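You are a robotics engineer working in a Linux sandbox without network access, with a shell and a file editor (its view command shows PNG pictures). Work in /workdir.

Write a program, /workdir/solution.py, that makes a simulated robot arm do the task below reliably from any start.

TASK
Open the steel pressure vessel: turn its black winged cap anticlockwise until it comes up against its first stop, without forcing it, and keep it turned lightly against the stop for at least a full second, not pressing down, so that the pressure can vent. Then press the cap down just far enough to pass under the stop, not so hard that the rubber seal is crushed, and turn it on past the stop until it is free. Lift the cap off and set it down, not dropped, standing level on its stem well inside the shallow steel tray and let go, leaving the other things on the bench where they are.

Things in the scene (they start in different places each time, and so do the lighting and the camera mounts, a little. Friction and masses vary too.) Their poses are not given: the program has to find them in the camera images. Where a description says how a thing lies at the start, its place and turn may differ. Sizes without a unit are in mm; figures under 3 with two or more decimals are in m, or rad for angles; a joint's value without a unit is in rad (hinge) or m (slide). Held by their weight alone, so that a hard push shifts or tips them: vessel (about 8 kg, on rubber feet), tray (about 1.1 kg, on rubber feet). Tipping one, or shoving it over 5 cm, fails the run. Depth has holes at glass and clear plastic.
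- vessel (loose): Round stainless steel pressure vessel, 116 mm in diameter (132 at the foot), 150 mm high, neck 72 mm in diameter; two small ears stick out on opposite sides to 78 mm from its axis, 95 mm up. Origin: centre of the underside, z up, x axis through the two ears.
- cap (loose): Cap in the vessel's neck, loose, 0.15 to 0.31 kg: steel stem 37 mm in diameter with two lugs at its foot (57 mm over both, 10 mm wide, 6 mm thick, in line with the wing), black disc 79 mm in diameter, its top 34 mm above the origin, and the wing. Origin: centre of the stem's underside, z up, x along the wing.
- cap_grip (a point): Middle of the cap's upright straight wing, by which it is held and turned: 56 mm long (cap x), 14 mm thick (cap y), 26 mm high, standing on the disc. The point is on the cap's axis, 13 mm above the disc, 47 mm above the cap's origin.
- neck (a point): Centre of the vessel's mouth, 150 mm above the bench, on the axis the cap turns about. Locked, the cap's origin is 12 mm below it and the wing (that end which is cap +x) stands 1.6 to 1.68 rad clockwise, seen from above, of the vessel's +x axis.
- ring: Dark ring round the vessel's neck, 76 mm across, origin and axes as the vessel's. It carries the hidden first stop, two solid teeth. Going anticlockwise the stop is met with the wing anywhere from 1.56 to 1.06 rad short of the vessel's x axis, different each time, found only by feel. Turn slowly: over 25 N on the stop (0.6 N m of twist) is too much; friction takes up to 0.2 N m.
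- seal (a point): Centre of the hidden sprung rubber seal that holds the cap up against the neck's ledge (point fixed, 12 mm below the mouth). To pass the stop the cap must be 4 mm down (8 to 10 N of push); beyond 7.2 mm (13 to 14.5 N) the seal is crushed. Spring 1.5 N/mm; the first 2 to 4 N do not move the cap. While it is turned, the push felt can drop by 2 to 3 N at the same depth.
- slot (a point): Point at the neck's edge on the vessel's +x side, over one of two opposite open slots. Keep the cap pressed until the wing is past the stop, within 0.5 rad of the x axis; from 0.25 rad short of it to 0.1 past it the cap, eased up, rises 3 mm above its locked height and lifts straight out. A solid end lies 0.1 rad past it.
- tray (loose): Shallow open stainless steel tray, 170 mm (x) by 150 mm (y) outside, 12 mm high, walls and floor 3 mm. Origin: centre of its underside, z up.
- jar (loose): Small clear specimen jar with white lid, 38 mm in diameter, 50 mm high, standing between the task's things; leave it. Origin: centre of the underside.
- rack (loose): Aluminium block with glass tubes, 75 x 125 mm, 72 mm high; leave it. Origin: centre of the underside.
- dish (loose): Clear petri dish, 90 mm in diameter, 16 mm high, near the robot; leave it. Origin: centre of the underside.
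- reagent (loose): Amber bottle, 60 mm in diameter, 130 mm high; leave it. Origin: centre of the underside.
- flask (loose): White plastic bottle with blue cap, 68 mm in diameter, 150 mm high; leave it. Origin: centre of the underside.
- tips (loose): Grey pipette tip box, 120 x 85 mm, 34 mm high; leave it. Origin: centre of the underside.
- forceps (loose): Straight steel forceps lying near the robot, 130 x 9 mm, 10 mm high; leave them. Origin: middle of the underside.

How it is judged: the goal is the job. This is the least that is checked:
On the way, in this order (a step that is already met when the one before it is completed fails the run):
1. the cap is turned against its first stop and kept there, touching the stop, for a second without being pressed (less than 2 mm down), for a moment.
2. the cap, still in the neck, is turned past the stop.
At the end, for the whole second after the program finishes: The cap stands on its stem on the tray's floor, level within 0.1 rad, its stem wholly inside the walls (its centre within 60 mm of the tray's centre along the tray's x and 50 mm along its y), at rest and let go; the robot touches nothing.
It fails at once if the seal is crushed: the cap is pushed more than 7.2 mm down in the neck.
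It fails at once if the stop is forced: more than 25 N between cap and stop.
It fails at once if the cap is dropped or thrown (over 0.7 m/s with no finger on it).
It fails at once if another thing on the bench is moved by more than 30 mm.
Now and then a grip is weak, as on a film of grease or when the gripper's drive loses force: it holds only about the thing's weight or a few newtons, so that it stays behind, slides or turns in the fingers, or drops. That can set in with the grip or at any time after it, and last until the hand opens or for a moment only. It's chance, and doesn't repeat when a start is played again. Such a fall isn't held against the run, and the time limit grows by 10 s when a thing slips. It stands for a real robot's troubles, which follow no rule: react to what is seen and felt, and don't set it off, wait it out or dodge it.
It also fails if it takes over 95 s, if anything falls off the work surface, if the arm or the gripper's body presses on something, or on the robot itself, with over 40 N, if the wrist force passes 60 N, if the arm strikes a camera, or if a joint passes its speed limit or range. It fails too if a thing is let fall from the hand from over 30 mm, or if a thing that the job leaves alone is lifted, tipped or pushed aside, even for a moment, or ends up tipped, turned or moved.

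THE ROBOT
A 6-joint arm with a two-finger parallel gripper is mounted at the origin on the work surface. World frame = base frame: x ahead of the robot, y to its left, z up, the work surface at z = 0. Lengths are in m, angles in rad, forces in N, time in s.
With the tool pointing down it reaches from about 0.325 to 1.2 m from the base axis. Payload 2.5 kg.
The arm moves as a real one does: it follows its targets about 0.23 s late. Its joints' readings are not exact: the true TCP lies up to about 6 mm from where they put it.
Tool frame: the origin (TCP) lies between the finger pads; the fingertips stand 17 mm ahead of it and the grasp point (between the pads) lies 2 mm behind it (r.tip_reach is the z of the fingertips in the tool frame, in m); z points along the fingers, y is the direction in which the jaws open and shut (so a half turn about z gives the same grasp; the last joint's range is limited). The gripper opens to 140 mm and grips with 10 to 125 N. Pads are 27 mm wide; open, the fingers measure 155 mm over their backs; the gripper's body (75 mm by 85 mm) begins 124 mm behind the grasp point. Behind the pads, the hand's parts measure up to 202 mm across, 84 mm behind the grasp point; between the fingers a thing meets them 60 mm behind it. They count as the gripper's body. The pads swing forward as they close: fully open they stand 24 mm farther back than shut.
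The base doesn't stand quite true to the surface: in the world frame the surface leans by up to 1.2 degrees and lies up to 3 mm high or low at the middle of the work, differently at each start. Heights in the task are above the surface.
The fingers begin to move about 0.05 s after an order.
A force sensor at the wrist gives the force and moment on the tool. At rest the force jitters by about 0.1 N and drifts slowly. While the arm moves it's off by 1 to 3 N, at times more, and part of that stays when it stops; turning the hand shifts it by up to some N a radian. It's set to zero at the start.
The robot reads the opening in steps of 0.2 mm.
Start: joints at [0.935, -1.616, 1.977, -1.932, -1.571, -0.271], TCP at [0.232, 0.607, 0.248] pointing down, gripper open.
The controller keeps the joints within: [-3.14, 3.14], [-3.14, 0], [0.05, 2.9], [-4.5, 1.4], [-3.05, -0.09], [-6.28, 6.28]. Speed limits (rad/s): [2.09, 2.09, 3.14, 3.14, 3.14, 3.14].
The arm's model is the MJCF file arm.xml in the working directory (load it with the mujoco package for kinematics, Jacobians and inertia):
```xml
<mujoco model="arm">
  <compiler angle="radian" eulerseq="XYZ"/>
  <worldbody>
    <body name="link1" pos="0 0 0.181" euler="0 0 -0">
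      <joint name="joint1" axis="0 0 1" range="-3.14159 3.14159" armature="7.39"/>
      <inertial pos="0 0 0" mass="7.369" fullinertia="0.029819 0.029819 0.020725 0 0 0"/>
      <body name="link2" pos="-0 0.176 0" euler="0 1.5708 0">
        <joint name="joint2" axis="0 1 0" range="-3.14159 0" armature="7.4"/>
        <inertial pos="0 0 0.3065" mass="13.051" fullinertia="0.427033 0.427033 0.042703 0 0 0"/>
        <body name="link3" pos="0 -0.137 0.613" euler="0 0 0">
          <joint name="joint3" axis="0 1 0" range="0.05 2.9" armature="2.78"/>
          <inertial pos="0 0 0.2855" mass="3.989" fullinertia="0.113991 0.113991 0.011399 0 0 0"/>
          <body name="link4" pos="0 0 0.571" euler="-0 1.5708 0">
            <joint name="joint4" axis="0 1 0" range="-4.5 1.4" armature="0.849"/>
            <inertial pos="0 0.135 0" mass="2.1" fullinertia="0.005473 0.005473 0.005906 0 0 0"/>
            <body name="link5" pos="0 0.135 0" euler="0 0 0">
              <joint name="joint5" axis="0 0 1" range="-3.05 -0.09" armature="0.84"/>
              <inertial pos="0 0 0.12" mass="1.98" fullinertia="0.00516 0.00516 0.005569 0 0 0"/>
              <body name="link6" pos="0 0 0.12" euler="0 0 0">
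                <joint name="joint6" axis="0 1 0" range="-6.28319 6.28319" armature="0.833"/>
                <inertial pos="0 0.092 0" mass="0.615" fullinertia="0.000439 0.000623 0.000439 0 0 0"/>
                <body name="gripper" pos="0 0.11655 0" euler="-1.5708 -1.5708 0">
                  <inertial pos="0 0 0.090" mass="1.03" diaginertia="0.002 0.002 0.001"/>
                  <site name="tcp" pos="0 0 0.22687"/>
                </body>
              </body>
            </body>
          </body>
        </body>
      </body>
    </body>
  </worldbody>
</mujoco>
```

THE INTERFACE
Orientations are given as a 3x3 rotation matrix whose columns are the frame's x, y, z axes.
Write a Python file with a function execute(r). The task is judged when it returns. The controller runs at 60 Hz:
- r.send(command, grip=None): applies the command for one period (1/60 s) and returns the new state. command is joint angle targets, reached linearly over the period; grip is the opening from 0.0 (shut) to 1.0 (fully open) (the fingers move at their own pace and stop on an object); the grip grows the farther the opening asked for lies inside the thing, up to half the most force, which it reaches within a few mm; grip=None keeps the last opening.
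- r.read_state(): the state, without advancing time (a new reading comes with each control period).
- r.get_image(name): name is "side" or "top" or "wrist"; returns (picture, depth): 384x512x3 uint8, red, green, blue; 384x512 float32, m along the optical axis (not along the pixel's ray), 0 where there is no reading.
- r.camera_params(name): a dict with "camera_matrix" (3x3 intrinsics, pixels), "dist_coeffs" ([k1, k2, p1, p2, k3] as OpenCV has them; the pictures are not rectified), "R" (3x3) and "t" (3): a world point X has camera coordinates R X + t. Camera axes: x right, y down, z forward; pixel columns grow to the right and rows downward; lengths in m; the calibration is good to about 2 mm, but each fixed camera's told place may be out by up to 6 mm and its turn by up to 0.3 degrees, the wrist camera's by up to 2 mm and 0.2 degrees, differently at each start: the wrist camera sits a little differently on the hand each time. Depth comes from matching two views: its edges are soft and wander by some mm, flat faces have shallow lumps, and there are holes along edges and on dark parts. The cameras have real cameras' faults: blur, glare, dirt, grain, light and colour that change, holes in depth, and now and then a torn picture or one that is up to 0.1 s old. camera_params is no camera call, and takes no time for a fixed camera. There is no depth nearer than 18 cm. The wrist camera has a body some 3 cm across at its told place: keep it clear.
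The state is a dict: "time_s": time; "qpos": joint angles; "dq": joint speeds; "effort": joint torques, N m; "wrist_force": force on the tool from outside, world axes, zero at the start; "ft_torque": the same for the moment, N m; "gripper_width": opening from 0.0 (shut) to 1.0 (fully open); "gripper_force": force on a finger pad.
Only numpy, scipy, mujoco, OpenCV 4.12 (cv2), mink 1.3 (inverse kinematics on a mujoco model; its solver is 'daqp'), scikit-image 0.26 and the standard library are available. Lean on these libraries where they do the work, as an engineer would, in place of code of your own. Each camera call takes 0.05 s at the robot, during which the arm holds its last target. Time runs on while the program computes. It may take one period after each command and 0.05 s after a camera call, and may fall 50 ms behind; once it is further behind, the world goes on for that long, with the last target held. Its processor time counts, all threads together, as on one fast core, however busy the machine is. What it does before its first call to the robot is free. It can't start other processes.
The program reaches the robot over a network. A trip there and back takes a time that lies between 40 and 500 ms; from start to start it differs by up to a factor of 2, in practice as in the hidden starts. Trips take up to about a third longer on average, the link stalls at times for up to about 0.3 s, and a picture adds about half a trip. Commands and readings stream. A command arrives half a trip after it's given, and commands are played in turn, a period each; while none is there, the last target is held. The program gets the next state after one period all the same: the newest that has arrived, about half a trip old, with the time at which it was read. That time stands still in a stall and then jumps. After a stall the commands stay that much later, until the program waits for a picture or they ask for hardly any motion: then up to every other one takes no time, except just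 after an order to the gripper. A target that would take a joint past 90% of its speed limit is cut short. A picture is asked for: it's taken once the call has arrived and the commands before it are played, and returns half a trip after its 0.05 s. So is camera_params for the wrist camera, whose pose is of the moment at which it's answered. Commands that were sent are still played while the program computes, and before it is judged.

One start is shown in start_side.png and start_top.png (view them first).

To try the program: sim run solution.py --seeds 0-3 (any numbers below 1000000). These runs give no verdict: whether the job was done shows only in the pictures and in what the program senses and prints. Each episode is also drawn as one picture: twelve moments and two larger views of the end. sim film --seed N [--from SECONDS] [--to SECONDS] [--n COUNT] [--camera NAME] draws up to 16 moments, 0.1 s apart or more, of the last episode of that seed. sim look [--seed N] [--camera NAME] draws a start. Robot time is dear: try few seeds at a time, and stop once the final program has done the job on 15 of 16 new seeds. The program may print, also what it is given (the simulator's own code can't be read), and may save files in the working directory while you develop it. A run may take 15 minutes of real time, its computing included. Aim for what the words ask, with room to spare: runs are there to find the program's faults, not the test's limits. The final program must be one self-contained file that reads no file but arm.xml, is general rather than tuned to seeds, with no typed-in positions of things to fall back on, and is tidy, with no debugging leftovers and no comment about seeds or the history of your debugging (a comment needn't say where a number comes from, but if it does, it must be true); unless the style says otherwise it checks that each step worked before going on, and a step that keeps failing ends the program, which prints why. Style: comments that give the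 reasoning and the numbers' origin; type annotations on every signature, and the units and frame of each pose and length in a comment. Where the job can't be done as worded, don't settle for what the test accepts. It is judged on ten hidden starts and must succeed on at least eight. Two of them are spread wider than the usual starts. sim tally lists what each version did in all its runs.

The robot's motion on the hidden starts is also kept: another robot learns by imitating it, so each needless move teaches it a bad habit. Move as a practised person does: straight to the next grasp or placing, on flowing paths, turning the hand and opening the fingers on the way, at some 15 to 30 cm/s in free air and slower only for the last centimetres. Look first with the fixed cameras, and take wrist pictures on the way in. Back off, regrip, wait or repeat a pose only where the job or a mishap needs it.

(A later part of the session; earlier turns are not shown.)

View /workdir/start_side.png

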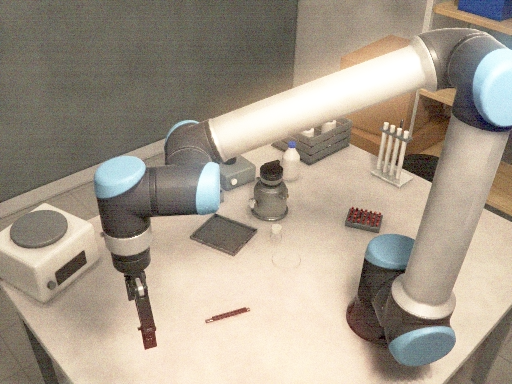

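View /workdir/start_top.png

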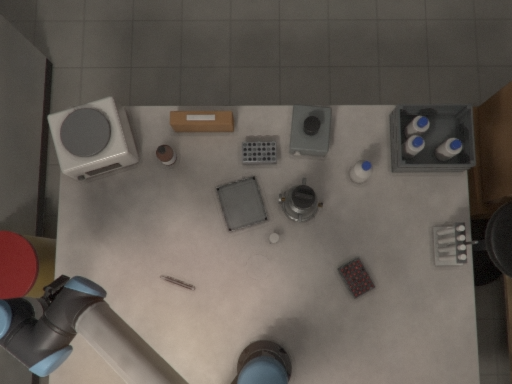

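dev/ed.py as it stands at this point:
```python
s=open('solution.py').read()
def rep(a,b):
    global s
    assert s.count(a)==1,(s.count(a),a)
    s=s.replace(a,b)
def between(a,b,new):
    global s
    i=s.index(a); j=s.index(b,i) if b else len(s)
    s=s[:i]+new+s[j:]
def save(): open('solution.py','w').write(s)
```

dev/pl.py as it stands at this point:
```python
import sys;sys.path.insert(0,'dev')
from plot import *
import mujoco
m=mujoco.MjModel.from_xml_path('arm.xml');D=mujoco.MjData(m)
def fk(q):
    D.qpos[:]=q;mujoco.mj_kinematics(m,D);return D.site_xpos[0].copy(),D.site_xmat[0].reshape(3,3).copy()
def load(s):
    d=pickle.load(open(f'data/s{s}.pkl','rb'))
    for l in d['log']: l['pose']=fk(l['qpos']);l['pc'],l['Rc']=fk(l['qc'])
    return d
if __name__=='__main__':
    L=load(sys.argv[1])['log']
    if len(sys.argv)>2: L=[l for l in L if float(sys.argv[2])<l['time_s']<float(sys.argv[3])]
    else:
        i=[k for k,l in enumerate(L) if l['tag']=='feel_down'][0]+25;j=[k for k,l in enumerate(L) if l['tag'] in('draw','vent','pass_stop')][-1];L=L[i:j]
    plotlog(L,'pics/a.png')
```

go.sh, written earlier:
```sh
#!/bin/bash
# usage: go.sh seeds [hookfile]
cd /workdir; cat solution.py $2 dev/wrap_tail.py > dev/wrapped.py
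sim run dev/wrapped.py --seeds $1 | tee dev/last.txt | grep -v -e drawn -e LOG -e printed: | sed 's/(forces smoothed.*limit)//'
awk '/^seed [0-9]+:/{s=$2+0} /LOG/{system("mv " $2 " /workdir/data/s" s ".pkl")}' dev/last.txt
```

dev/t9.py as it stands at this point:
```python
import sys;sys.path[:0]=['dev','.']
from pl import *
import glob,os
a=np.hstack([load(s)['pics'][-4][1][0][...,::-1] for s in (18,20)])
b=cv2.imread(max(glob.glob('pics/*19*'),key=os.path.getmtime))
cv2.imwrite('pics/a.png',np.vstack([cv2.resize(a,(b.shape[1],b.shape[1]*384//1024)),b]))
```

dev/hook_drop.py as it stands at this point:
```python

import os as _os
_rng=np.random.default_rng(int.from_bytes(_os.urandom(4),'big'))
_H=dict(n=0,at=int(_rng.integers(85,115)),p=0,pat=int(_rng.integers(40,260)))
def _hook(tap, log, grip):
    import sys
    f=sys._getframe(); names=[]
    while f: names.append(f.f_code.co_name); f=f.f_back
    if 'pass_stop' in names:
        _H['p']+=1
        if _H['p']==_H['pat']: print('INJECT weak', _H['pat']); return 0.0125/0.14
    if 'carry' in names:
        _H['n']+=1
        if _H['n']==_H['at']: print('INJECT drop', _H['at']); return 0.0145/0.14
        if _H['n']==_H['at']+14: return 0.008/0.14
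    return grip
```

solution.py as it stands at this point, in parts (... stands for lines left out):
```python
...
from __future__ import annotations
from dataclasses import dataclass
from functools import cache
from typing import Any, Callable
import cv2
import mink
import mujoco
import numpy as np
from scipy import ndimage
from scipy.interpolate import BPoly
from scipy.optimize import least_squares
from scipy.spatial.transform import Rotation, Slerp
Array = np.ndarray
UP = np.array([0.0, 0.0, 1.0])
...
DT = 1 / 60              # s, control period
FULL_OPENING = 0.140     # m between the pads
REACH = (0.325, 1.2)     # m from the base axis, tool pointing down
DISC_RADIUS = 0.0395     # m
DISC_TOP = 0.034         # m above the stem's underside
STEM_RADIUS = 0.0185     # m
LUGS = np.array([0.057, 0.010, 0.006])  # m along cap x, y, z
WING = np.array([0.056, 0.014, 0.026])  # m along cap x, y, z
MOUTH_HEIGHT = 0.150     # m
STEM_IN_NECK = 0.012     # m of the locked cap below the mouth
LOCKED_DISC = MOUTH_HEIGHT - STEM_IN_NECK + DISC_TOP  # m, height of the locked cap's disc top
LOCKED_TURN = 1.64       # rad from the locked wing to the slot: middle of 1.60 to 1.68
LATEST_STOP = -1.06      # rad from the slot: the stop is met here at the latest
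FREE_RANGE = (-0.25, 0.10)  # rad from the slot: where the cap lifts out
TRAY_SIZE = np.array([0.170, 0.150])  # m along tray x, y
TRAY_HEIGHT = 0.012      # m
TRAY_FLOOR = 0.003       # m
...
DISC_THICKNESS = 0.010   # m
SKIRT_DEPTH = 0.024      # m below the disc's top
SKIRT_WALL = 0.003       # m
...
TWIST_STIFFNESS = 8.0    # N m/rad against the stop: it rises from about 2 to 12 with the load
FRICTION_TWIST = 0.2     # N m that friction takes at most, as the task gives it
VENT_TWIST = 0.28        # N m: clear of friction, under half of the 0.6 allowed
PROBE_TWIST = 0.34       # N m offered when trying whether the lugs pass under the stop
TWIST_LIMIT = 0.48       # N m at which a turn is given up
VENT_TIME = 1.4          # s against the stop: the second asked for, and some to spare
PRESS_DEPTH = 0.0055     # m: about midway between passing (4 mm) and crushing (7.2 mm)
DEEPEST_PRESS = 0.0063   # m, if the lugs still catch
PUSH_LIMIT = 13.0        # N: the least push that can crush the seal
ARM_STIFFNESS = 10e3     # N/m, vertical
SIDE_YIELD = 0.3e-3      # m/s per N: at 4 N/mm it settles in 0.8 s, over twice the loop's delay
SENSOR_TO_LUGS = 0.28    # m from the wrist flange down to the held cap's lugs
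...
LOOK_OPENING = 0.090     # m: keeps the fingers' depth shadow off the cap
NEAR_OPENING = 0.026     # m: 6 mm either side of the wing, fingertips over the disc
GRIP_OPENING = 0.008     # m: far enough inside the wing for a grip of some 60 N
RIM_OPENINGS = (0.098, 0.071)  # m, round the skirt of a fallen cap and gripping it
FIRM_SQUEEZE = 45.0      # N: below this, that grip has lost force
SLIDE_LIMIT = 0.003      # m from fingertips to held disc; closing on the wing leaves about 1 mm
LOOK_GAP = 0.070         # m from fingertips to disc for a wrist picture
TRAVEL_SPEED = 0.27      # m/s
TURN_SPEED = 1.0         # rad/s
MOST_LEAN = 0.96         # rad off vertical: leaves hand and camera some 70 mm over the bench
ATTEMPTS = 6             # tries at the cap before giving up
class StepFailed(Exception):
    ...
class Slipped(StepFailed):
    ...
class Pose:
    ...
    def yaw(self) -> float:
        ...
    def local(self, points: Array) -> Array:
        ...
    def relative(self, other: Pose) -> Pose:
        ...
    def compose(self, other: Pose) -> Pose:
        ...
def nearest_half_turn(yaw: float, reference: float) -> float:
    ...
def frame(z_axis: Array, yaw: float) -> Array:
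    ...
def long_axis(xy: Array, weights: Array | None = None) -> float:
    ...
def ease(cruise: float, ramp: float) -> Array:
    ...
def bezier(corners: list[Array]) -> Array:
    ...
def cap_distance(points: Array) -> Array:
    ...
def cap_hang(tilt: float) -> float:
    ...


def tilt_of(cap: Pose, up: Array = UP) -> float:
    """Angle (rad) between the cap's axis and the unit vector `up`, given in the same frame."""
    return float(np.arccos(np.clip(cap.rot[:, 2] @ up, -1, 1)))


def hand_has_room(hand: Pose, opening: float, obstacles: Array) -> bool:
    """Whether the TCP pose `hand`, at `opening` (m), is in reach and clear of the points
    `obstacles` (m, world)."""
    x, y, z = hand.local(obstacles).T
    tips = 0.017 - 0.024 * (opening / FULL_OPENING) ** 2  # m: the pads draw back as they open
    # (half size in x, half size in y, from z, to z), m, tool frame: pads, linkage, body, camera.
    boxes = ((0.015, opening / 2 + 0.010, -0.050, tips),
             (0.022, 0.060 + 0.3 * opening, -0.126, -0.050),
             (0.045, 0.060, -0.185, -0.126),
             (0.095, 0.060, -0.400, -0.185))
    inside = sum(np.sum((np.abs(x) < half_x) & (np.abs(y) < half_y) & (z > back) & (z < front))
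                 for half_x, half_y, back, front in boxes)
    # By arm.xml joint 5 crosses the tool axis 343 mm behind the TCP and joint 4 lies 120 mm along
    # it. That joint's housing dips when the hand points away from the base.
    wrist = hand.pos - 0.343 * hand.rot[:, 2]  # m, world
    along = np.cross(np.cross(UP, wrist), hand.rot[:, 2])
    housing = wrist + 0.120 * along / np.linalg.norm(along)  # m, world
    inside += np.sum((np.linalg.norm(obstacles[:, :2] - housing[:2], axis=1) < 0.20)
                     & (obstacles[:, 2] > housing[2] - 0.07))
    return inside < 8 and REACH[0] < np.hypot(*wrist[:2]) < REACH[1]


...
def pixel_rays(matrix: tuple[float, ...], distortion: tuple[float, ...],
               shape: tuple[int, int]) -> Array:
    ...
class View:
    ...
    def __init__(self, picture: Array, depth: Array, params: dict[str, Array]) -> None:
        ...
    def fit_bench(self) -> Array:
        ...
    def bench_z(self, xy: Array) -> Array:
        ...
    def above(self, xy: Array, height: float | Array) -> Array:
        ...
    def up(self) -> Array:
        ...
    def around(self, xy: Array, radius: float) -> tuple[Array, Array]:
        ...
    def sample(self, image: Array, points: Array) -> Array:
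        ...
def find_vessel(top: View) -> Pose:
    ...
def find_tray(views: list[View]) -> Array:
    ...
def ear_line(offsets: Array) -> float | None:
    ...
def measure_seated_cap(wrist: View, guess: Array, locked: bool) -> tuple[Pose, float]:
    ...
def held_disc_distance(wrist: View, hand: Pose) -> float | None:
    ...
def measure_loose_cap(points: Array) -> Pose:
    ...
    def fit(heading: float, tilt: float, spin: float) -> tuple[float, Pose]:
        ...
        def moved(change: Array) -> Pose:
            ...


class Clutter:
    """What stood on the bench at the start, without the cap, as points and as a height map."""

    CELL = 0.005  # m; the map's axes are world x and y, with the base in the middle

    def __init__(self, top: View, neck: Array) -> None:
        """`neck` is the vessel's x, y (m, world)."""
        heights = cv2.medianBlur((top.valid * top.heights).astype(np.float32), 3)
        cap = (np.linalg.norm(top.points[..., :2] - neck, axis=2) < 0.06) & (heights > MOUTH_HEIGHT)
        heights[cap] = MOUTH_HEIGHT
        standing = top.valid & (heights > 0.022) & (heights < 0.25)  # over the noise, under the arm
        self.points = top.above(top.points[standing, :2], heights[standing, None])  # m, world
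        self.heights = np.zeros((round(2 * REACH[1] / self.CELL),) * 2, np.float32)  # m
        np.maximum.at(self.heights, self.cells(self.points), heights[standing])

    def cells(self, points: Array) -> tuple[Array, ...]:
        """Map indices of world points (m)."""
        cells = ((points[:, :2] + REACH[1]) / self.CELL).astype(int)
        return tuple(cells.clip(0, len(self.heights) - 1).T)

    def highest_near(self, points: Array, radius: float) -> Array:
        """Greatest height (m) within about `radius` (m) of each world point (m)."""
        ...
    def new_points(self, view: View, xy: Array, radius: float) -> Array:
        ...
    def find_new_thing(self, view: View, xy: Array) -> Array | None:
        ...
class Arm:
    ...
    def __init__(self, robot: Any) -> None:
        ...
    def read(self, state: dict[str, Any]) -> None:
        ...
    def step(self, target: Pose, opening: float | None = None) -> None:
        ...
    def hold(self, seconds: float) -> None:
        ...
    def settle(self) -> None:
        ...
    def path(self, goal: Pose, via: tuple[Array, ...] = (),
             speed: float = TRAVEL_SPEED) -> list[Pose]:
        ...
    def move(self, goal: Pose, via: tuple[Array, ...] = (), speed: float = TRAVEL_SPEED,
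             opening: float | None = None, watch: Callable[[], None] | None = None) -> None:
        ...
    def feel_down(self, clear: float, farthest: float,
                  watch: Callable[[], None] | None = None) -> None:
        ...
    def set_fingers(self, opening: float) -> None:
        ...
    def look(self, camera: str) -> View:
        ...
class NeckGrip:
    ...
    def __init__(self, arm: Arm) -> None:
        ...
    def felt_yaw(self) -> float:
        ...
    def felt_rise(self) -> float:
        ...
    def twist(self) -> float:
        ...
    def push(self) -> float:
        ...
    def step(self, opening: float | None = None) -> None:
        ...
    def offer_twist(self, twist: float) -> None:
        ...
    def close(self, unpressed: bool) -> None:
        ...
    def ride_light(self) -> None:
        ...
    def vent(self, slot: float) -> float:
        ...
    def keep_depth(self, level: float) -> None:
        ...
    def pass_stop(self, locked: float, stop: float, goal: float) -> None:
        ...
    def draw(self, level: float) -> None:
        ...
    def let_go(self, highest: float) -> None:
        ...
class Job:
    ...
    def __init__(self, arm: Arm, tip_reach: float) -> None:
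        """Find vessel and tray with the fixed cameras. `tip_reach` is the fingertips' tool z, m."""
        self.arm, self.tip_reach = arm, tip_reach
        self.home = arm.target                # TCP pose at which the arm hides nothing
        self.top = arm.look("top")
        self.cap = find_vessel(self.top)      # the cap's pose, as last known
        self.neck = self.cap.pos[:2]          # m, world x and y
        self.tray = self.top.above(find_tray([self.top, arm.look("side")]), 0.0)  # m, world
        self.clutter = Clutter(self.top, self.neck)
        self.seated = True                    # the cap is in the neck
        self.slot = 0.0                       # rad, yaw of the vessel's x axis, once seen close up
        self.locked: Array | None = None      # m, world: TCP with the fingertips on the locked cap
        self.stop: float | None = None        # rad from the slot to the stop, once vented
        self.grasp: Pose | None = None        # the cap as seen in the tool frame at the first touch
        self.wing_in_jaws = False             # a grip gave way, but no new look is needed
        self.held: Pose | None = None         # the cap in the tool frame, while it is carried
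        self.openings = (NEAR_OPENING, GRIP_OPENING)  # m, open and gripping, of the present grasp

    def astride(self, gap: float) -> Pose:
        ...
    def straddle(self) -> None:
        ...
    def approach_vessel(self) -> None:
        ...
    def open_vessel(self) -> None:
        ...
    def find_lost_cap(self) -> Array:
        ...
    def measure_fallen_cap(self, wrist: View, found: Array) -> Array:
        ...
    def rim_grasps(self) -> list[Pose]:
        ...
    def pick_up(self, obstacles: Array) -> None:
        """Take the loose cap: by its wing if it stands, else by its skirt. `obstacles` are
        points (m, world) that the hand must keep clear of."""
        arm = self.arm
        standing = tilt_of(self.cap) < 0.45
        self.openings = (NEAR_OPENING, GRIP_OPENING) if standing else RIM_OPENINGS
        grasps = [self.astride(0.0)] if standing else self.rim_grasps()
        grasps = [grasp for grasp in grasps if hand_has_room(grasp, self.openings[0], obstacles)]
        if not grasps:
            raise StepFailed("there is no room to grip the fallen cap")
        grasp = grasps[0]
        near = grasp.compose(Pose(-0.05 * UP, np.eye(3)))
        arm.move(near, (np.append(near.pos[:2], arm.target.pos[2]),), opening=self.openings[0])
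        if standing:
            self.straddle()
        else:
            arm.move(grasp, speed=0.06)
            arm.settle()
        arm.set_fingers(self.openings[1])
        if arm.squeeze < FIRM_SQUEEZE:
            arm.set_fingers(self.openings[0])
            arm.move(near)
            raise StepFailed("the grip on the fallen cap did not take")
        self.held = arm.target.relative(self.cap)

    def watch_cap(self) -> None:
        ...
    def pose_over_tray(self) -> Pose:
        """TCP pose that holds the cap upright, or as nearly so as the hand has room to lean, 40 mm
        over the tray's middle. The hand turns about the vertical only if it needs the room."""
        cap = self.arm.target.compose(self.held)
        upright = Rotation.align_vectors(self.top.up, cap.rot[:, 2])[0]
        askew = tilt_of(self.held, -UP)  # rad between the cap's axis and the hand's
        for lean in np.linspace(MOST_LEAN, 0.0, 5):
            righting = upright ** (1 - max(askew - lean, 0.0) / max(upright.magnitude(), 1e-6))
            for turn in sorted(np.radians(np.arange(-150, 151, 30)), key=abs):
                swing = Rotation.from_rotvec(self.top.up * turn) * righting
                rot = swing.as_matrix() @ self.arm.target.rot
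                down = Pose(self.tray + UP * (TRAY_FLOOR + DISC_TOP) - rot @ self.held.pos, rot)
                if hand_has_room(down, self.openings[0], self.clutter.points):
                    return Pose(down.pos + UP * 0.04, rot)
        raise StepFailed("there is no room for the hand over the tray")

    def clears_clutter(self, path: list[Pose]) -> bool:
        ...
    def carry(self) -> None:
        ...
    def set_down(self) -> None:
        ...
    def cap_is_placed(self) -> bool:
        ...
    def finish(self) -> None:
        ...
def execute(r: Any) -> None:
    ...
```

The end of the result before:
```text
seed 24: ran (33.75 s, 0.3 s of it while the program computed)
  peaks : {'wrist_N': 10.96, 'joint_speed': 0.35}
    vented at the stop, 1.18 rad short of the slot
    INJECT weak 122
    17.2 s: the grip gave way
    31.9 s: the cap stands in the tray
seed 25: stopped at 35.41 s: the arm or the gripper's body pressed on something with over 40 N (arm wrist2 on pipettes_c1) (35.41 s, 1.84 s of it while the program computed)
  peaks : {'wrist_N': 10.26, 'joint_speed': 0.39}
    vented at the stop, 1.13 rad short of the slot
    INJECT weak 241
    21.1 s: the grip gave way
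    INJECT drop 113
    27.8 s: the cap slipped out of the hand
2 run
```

```bash
cd /workdir; cat > dev/edit9.py <<'E'
from ed import *
between("def hand_has_room","    x, y, z = hand.local(obstacles).T",'''def wrist_point(hand: Pose) -> Array:
    """Where joint 5 crosses the tool axis (m, world): by arm.xml, 343 mm behind the TCP."""
    return hand.pos - 0.343 * hand.rot[:, 2]


def in_reach(hand: Pose) -> bool:
    """Whether this TCP pose puts the wrist where it could also be with the tool pointing down."""
    return bool(REACH[0] < np.hypot(*wrist_point(hand)[:2]) < REACH[1])


def hand_has_room(hand: Pose, opening: float, obstacles: Array) -> bool:
    """Whether hand and wrist, at the TCP pose `hand` and at `opening` (m), are clear of the points
    `obstacles` (m, world). A few stray points are put down to noise."""
''')
between("    # By arm.xml joint 5 crosses","    along = np.cross(",'''    wrist = wrist_point(hand)
    inside += np.sum(np.linalg.norm(obstacles - wrist, axis=1) < 0.11)
    # By arm.xml joint 4 lies 120 mm along joint 5's axis. Its housing, and the forearm's end beside
    # it, dip when the hand points away from the base.
''')
rep("    return inside < 8 and REACH[0] < np.hypot(*wrist[:2]) < REACH[1]\n","    return bool(inside < 8)\n")
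between("    def __init__(self, top: View, neck: Array)","        heights = cv2.medianBlur((top",'''    def __init__(self, top: View, neck: Array, hand: Array) -> None:
        """`neck` and `hand` are the x, y (m, world) of the vessel and of the parked hand."""
''')
between("        standing = top.valid &","\n    def cells(",'''        # The parked arm is what is over 0.45 m, and what is high up at the hand or near the base.
        xy = top.points[..., :2]
        robot = (np.linalg.norm(xy - hand, axis=2) < 0.15) | (np.linalg.norm(xy, axis=2) < REACH[0])
        standing = top.valid & (heights > 0.022) & (heights < np.where(robot, 0.2, 0.45))
        self.heights = np.zeros((round(2 * REACH[1] / self.CELL),) * 2, np.float32)  # m
        np.maximum.at(self.heights, self.cells(xy[standing]), heights[standing])
        # Only the tops are seen, so each thing is taken to be solid down to the bench.
        cells = np.argwhere(self.heights)
        tops = self.heights[tuple(cells.T)]
        places = (cells + 0.5) * self.CELL - REACH[1]
        self.points = np.vstack([top.above(places[tops > down], tops[tops > down, None] - down)
                                 for down in np.arange(0.0, 0.45, 0.05)])  # m, world
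''')
rep("Clutter(self.top, self.neck)","Clutter(self.top, self.neck, self.home.pos[:2])")
between("        grasps = [self.astride(0.0)]","        if standing:\n            self.straddle",'''        # Close by, the wrist camera's points are the sharper; farther off only the map has any.
        far = np.linalg.norm((self.clutter.points - self.cap.pos)[:, :2], axis=1) > 0.09
        obstacles = np.vstack([obstacles, self.clutter.points[far]])
        for grasp in filter(in_reach, [self.astride(0.0)] if standing else self.rim_grasps()):
            near = grasp.compose(Pose(-0.05 * UP, np.eye(3)))
            via = (np.append(near.pos[:2], arm.target.pos[2]),)
            if all(hand_has_room(pose, self.openings[0], obstacles)
                   for pose in [grasp, *arm.path(near, via)[::-10]]):
                break
        else:
            raise StepFailed("there is no room to grip the fallen cap")
        arm.move(near, via, opening=self.openings[0])
''')
rep('''                if hand_has_room(down, self.openings[0], self.clutter.points):
''','''                back = down.compose(Pose(-0.04 * UP, np.eye(3)))
                if in_reach(down) and all(hand_has_room(pose, self.openings[0], self.clutter.points)
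                                          for pose in (down, back)):
''')
save()
E
cp data/s25.pkl data/sh25.pkl; python dev/edit9.py; python -m pyflakes solution.py; awk 'length>100{print FNR}' solution.py
cat > dev/t12.py <<'E'
import sys,time;sys.path[:0]=['dev','.']
from pl import *
import solution as S
ims=[]
for s in (18,22,24):
    d=load(s);top=S.View(*d['pics'][0][1],d['pics'][0][2]);t=time.process_time();cl=S.Clutter(top,S.find_vessel(top).pos[:2],np.array([.232,.607]));t1=time.process_time()
    ok=[S.hand_has_room(S.Pose(*l['pose']),.026,cl.points) for l in d['log'][::30]];print(len(cl.points),t1-t,(time.process_time()-t1)/len(ok),all(ok))
    ims.append(cv2.applyColorMap((cl.heights/.45*255).astype(np.uint8)[::-1,::-1][:300],cv2.COLORMAP_TURBO))
cv2.imwrite('pics/a.png',np.hstack(ims))
E
python dev/t12.py; sed -i 's/int(_rng.integers(85,115))/113/; s/int(_rng.integers(40,260))/241/' dev/hook_drop.py; dev/go.sh 25 dev/hook_drop.py;  sed -i 's/at=113/at=74/' dev/hook_drop.py; dev/go.sh 19 dev/hook_drop.py
```

View /workdir/pics/a.png

```text
16242 0.030749469999999945 0.0010792464406779694 True
16422 0.029480280000000025 0.0011920775903614467 True
16206 0.029641029999999846 0.0012431295081967238 True
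seed 25: ran (46.48 s, 0.38 s of it while the program computed)
  peaks : {'wrist_N': 19.68, 'joint_speed': 0.31}
    vented at the stop, 1.13 rad short of the slot
    INJECT weak 241
    20.8 s: the grip gave way
    24.8 s: the grip gave way
    INJECT drop 113
    31.4 s: the cap slipped out of the hand
    44.7 s: the cap stands in the tray
1 run
seed 19: ran (59.3 s, 4.33 s of it while the program computed)
  peaks : {'wrist_N': 11.64, 'joint_speed': 0.33}
    vented at the stop, 1.05 rad short of the slot
    INJECT weak 241
    21.7 s: the grip gave way
    INJECT drop 74
    26.0 s: the cap slipped out of the hand
    43.5 s: the cap does not stand level in the middle of the tray
    57.4 s: the cap stands in the tray
1 run
```

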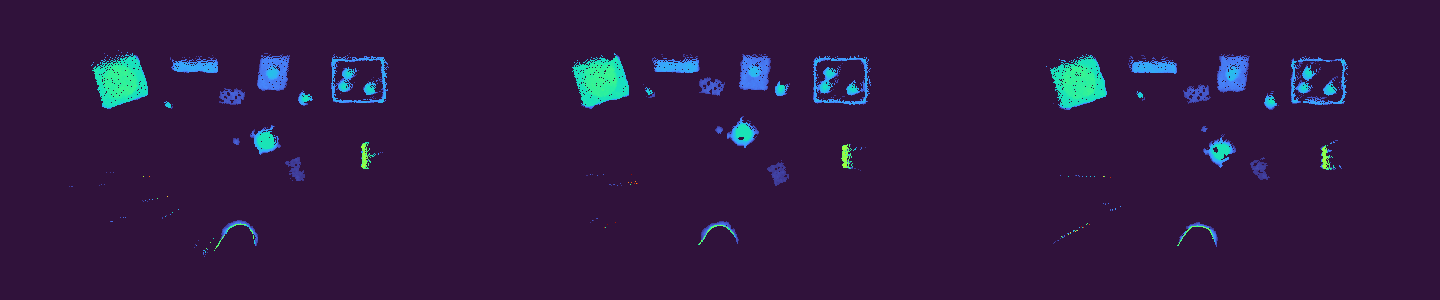

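```bash
cd /workdir; cat > dev/edit10.py <<'E'
from ed import *
between("        # The parked arm is what","        self.heights = np.zeros",'''        # The parked arm is what is over 0.45 m, and what is high up at the hand or near the base.
        # Its soft depth edge is left out with it, or it would show as specks in mid-air.
        xy = top.points[..., :2]
        near = (np.linalg.norm(xy - hand, axis=2) < 0.15) | (np.linalg.norm(xy, axis=2) < REACH[0])
        robot = top.valid & (top.heights > np.where(near, 0.2, 0.45))
        standing = top.valid & (heights > 0.022) & ~ndimage.binary_dilation(robot, iterations=8)
''')
save()
E
python dev/edit10.py; python -m pyflakes solution.py; awk 'length>100{print FNR}' solution.py; python dev/t12.py; md5sum solution.py; sim run solution.py --seeds 100-107 | sed 's/(forces smoothed.*limit)//' | tee dev/final1.txt
```

View /workdir/pics/a.png

```text
15774 0.02890540999999991 0.001045430169491527 True
16043 0.02734090999999994 0.0010112118072289167 True
15721 0.028216939999999857 0.0010272639344262326 True
56bd94af123c708ab4f093cca74d17d4  solution.py
seed 100: ran (29.58 s, 0.26 s of it while the program computed)
  peaks : {'wrist_N': 11.17, 'joint_speed': 0.24}
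  printed:
    vented at the stop, 1.03 rad short of the slot
    28.2 s: the cap stands in the tray
seed 101: ran (29.8 s, 0.27 s of it while the program computed)
  peaks : {'wrist_N': 11.26, 'joint_speed': 0.27}
  printed:
    vented at the stop, 1.12 rad short of the slot
    28.5 s: the cap stands in the tray
seed 102: ran (23.93 s, 0.23 s of it while the program computed)
  peaks : {'wrist_N': 10.3, 'joint_speed': 0.31}
  printed:
    vented at the stop, 1.47 rad short of the slot
    22.6 s: the cap stands in the tray
seed 103: ran (30.03 s, 0.28 s of it while the program computed)
  peaks : {'wrist_N': 11.68, 'joint_speed': 0.3}
  printed:
    vented at the stop, 1.28 rad short of the slot
    28.7 s: the cap stands in the tray
seed 104: ran (24.23 s, 0.27 s of it while the program computed)
  peaks : {'wrist_N': 10.73, 'joint_speed': 0.24}
  printed:
    vented at the stop, 1.49 rad short of the slot
    22.9 s: the cap stands in the tray
seed 105: ran (26.87 s, 0.25 s of it while the program computed)
  peaks : {'wrist_N': 10.87, 'joint_speed': 0.23}
  printed:
    vented at the stop, 1.24 rad short of the slot
    25.5 s: the cap stands in the tray
seed 106: ran (28.16 s, 0.28 s of it while the program computed)
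  peaks : {'wrist_N': 10.05, 'joint_speed': 0.29}
  printed:
    vented at the stop, 1.21 rad short of the slot
    26.8 s: the cap stands in the tray
seed 107: ran (24.74 s, 0.31 s of it while the program computed)
  peaks : {'wrist_N': 10.75, 'joint_speed': 0.3}
  printed:
    vented at the stop, 1.40 rad short of the slot
    23.4 s: the cap stands in the tray
seed 100 drawn, picture: /workdir/pics/film_49_100.png
seed 101 drawn, picture: /workdir/pics/film_49_101.png
seed 102 drawn, picture: /workdir/pics/film_49_102.png
seed 103 drawn, picture: /workdir/pics/film_49_103.png
seed 104 drawn, picture: /workdir/pics/film_49_104.png
seed 105 drawn, picture: /workdir/pics/film_49_105.png
seed 106 drawn, picture: /workdir/pics/film_49_106.png
seed 107 drawn, picture: /workdir/pics/film_49_107.png
8 run
```

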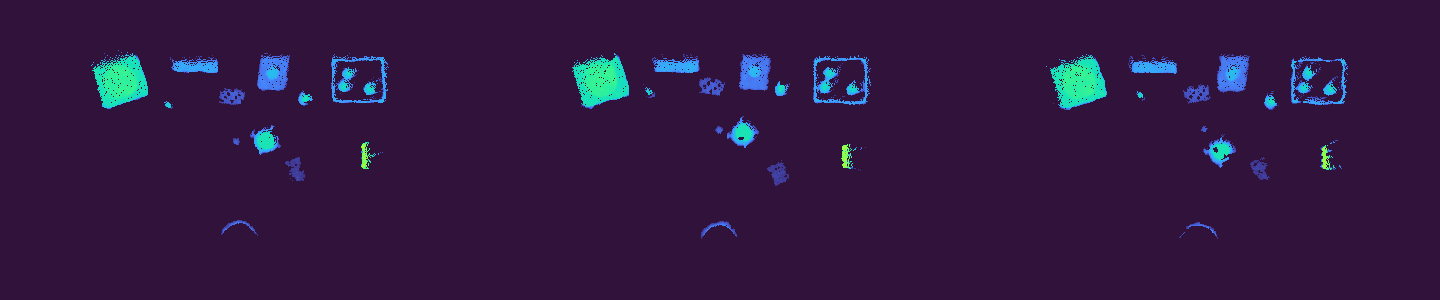

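```bash
cd /workdir; sim run solution.py --seeds 108-115 | sed 's/(forces smoothed.*limit)//' | tee dev/final2.txt | grep -v -e drawn -e printed; python - <<'E'
import cv2,numpy as np,re
fs=re.findall(r'picture: (\S+)',open('dev/final1.txt').read()+open('dev/final2.txt').read())
ims=[]
for f in fs:
    im=cv2.imread(f)[675:]; x=np.hstack([im[60:400,140:430],im[70:410,660:1170]]); x=cv2.resize(x,None,fx=.6,fy=.6,interpolation=cv2.INTER_AREA); cv2.putText(x,f[-7:-4],(4,16),0,.6,(0,255,255),2); ims.append(x)
print(len(ims))
cv2.imwrite('pics/a.png',np.vstack([np.hstack(ims[i:i+4]) for i in range(0,16,4)]))
E
sim tally | tail -8; md5sum solution.py; grep -n -i -e DBG -e seed solution.py
```

View /workdir/pics/a.png

```text
seed 108: ran (25.43 s, 0.27 s of it while the program computed)
  peaks : {'wrist_N': 11.5, 'joint_speed': 0.31}
    vented at the stop, 1.25 rad short of the slot
    24.1 s: the cap stands in the tray
seed 109: ran (33.87 s, 0.27 s of it while the program computed)
  peaks : {'wrist_N': 11.73, 'joint_speed': 0.29}
    vented at the stop, 1.04 rad short of the slot
    32.5 s: the cap stands in the tray
seed 110: ran (27.74 s, 0.26 s of it while the program computed)
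  peaks : {'wrist_N': 11.56, 'joint_speed': 0.35}
    vented at the stop, 1.28 rad short of the slot
    26.4 s: the cap stands in the tray
seed 111: ran (26.24 s, 0.27 s of it while the program computed)
  peaks : {'wrist_N': 11.08, 'joint_speed': 0.29}
    vented at the stop, 1.35 rad short of the slot
    24.9 s: the cap stands in the tray
seed 112: ran (23.85 s, 0.24 s of it while the program computed)
  peaks : {'wrist_N': 10.74, 'joint_speed': 0.26}
    vented at the stop, 1.50 rad short of the slot
    22.5 s: the cap stands in the tray
seed 113: ran (25.92 s, 0.27 s of it while the program computed)
  peaks : {'wrist_N': 11.49, 'joint_speed': 0.29}
    vented at the stop, 1.28 rad short of the slot
    24.6 s: the cap stands in the tray
seed 114: ran (25.59 s, 0.28 s of it while the program computed)
  peaks : {'wrist_N': 11.61, 'joint_speed': 0.27}
    vented at the stop, 1.44 rad short of the slot
    24.2 s: the cap stands in the tray
seed 115: ran (25.06 s, 0.23 s of it while the program computed)
  peaks : {'wrist_N': 10.67, 'joint_speed': 0.36}
    vented at the stop, 1.44 rad short of the slot
    23.7 s: the cap stands in the tray
8 run
16
version 7, dev/wrapped.py: 4 runs, on seeds 18-21; peak wrist force 14 N, highest fall 155 mm, largest shift of a thing to be left alone 3 mm
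version 8, dev/wrapped.py: 4 runs, on seeds 18-21; peak wrist force 11 N, highest fall 142 mm, largest shift of a thing to be left alone 101 mm
version 9, dev/wrapped.py: 2 runs, on seeds 22-23; peak wrist force 42 N, highest fall 2 mm, largest shift of a thing to be left alone 0 mm
version 10, dev/wrapped.py: 2 runs, on seeds 22-23; peak wrist force 11 N, highest fall 2 mm, largest shift of a thing to be left alone 0 mm
version 11, dev/wrapped.py: 2 runs, on seeds 24-25; peak wrist force 11 N, highest fall 130 mm, largest shift of a thing to be left alone 3 mm
version 12, dev/wrapped.py: 1 runs, on seeds 25; peak wrist force 20 N, highest fall 124 mm, largest shift of a thing to be left alone 0 mm
version 13, dev/wrapped.py: 1 runs, on seeds 19; peak wrist force 12 N, highest fall 158 mm, largest shift of a thing to be left alone 0 mm
version 14, solution.py as it stands: 16 runs, on seeds 100-115; peak wrist force 12 N, highest fall 0 mm, largest shift of a thing to be left alone 0 mm
56bd94af123c708ab4f093cca74d17d4  solution.py
```

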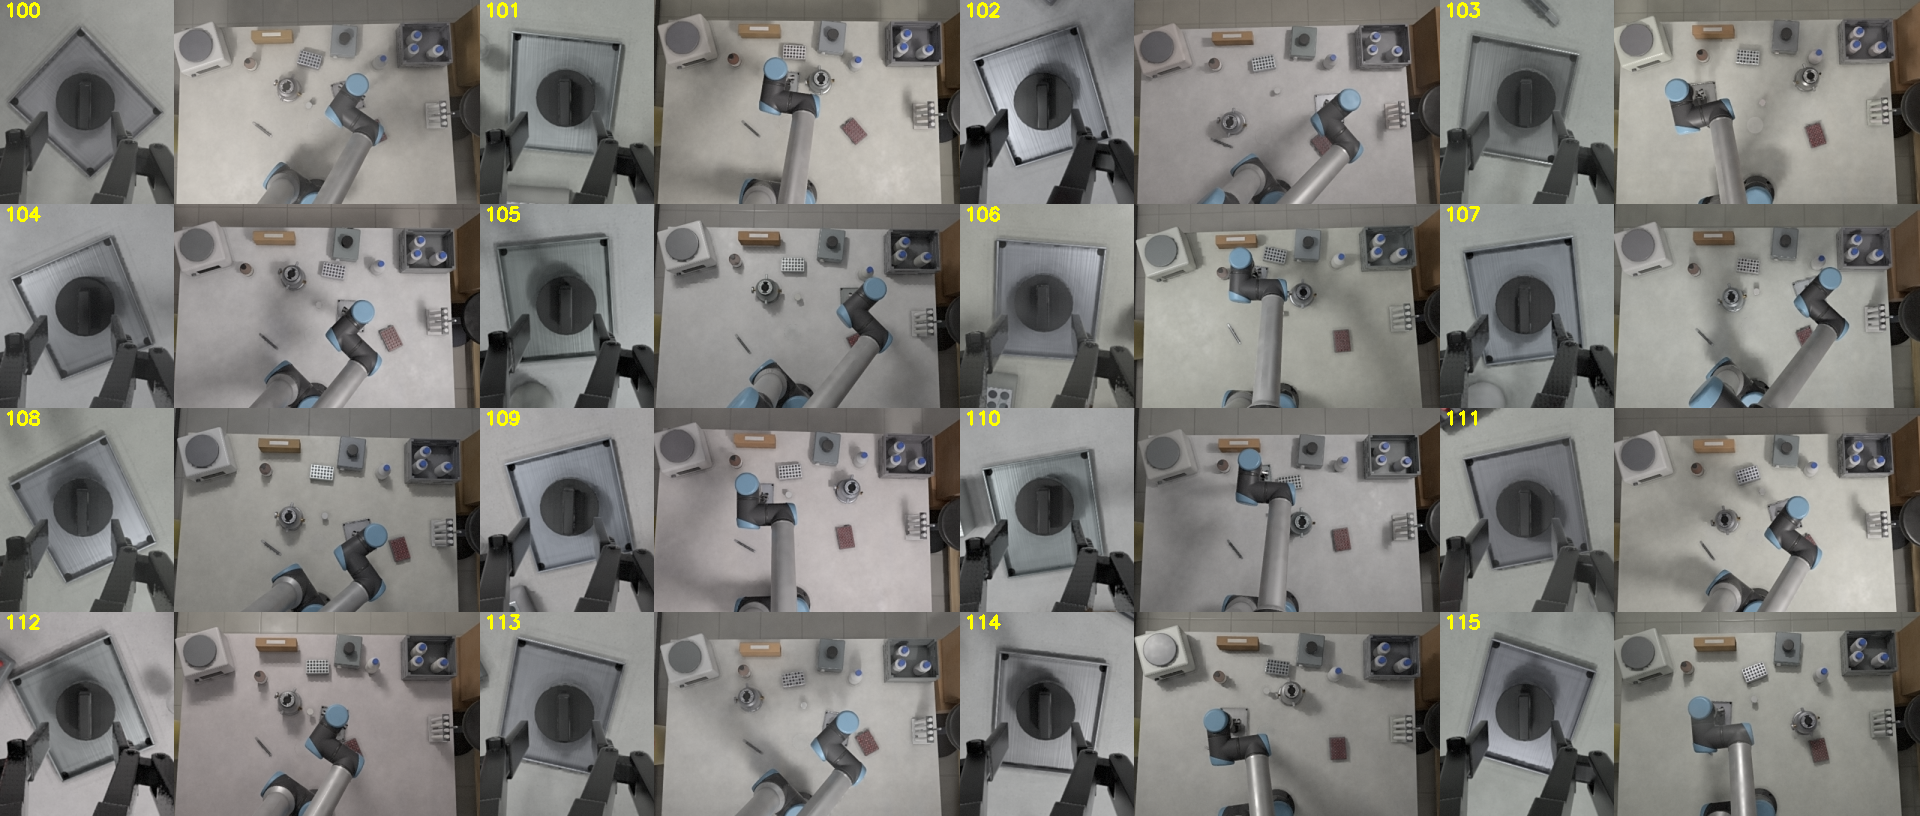

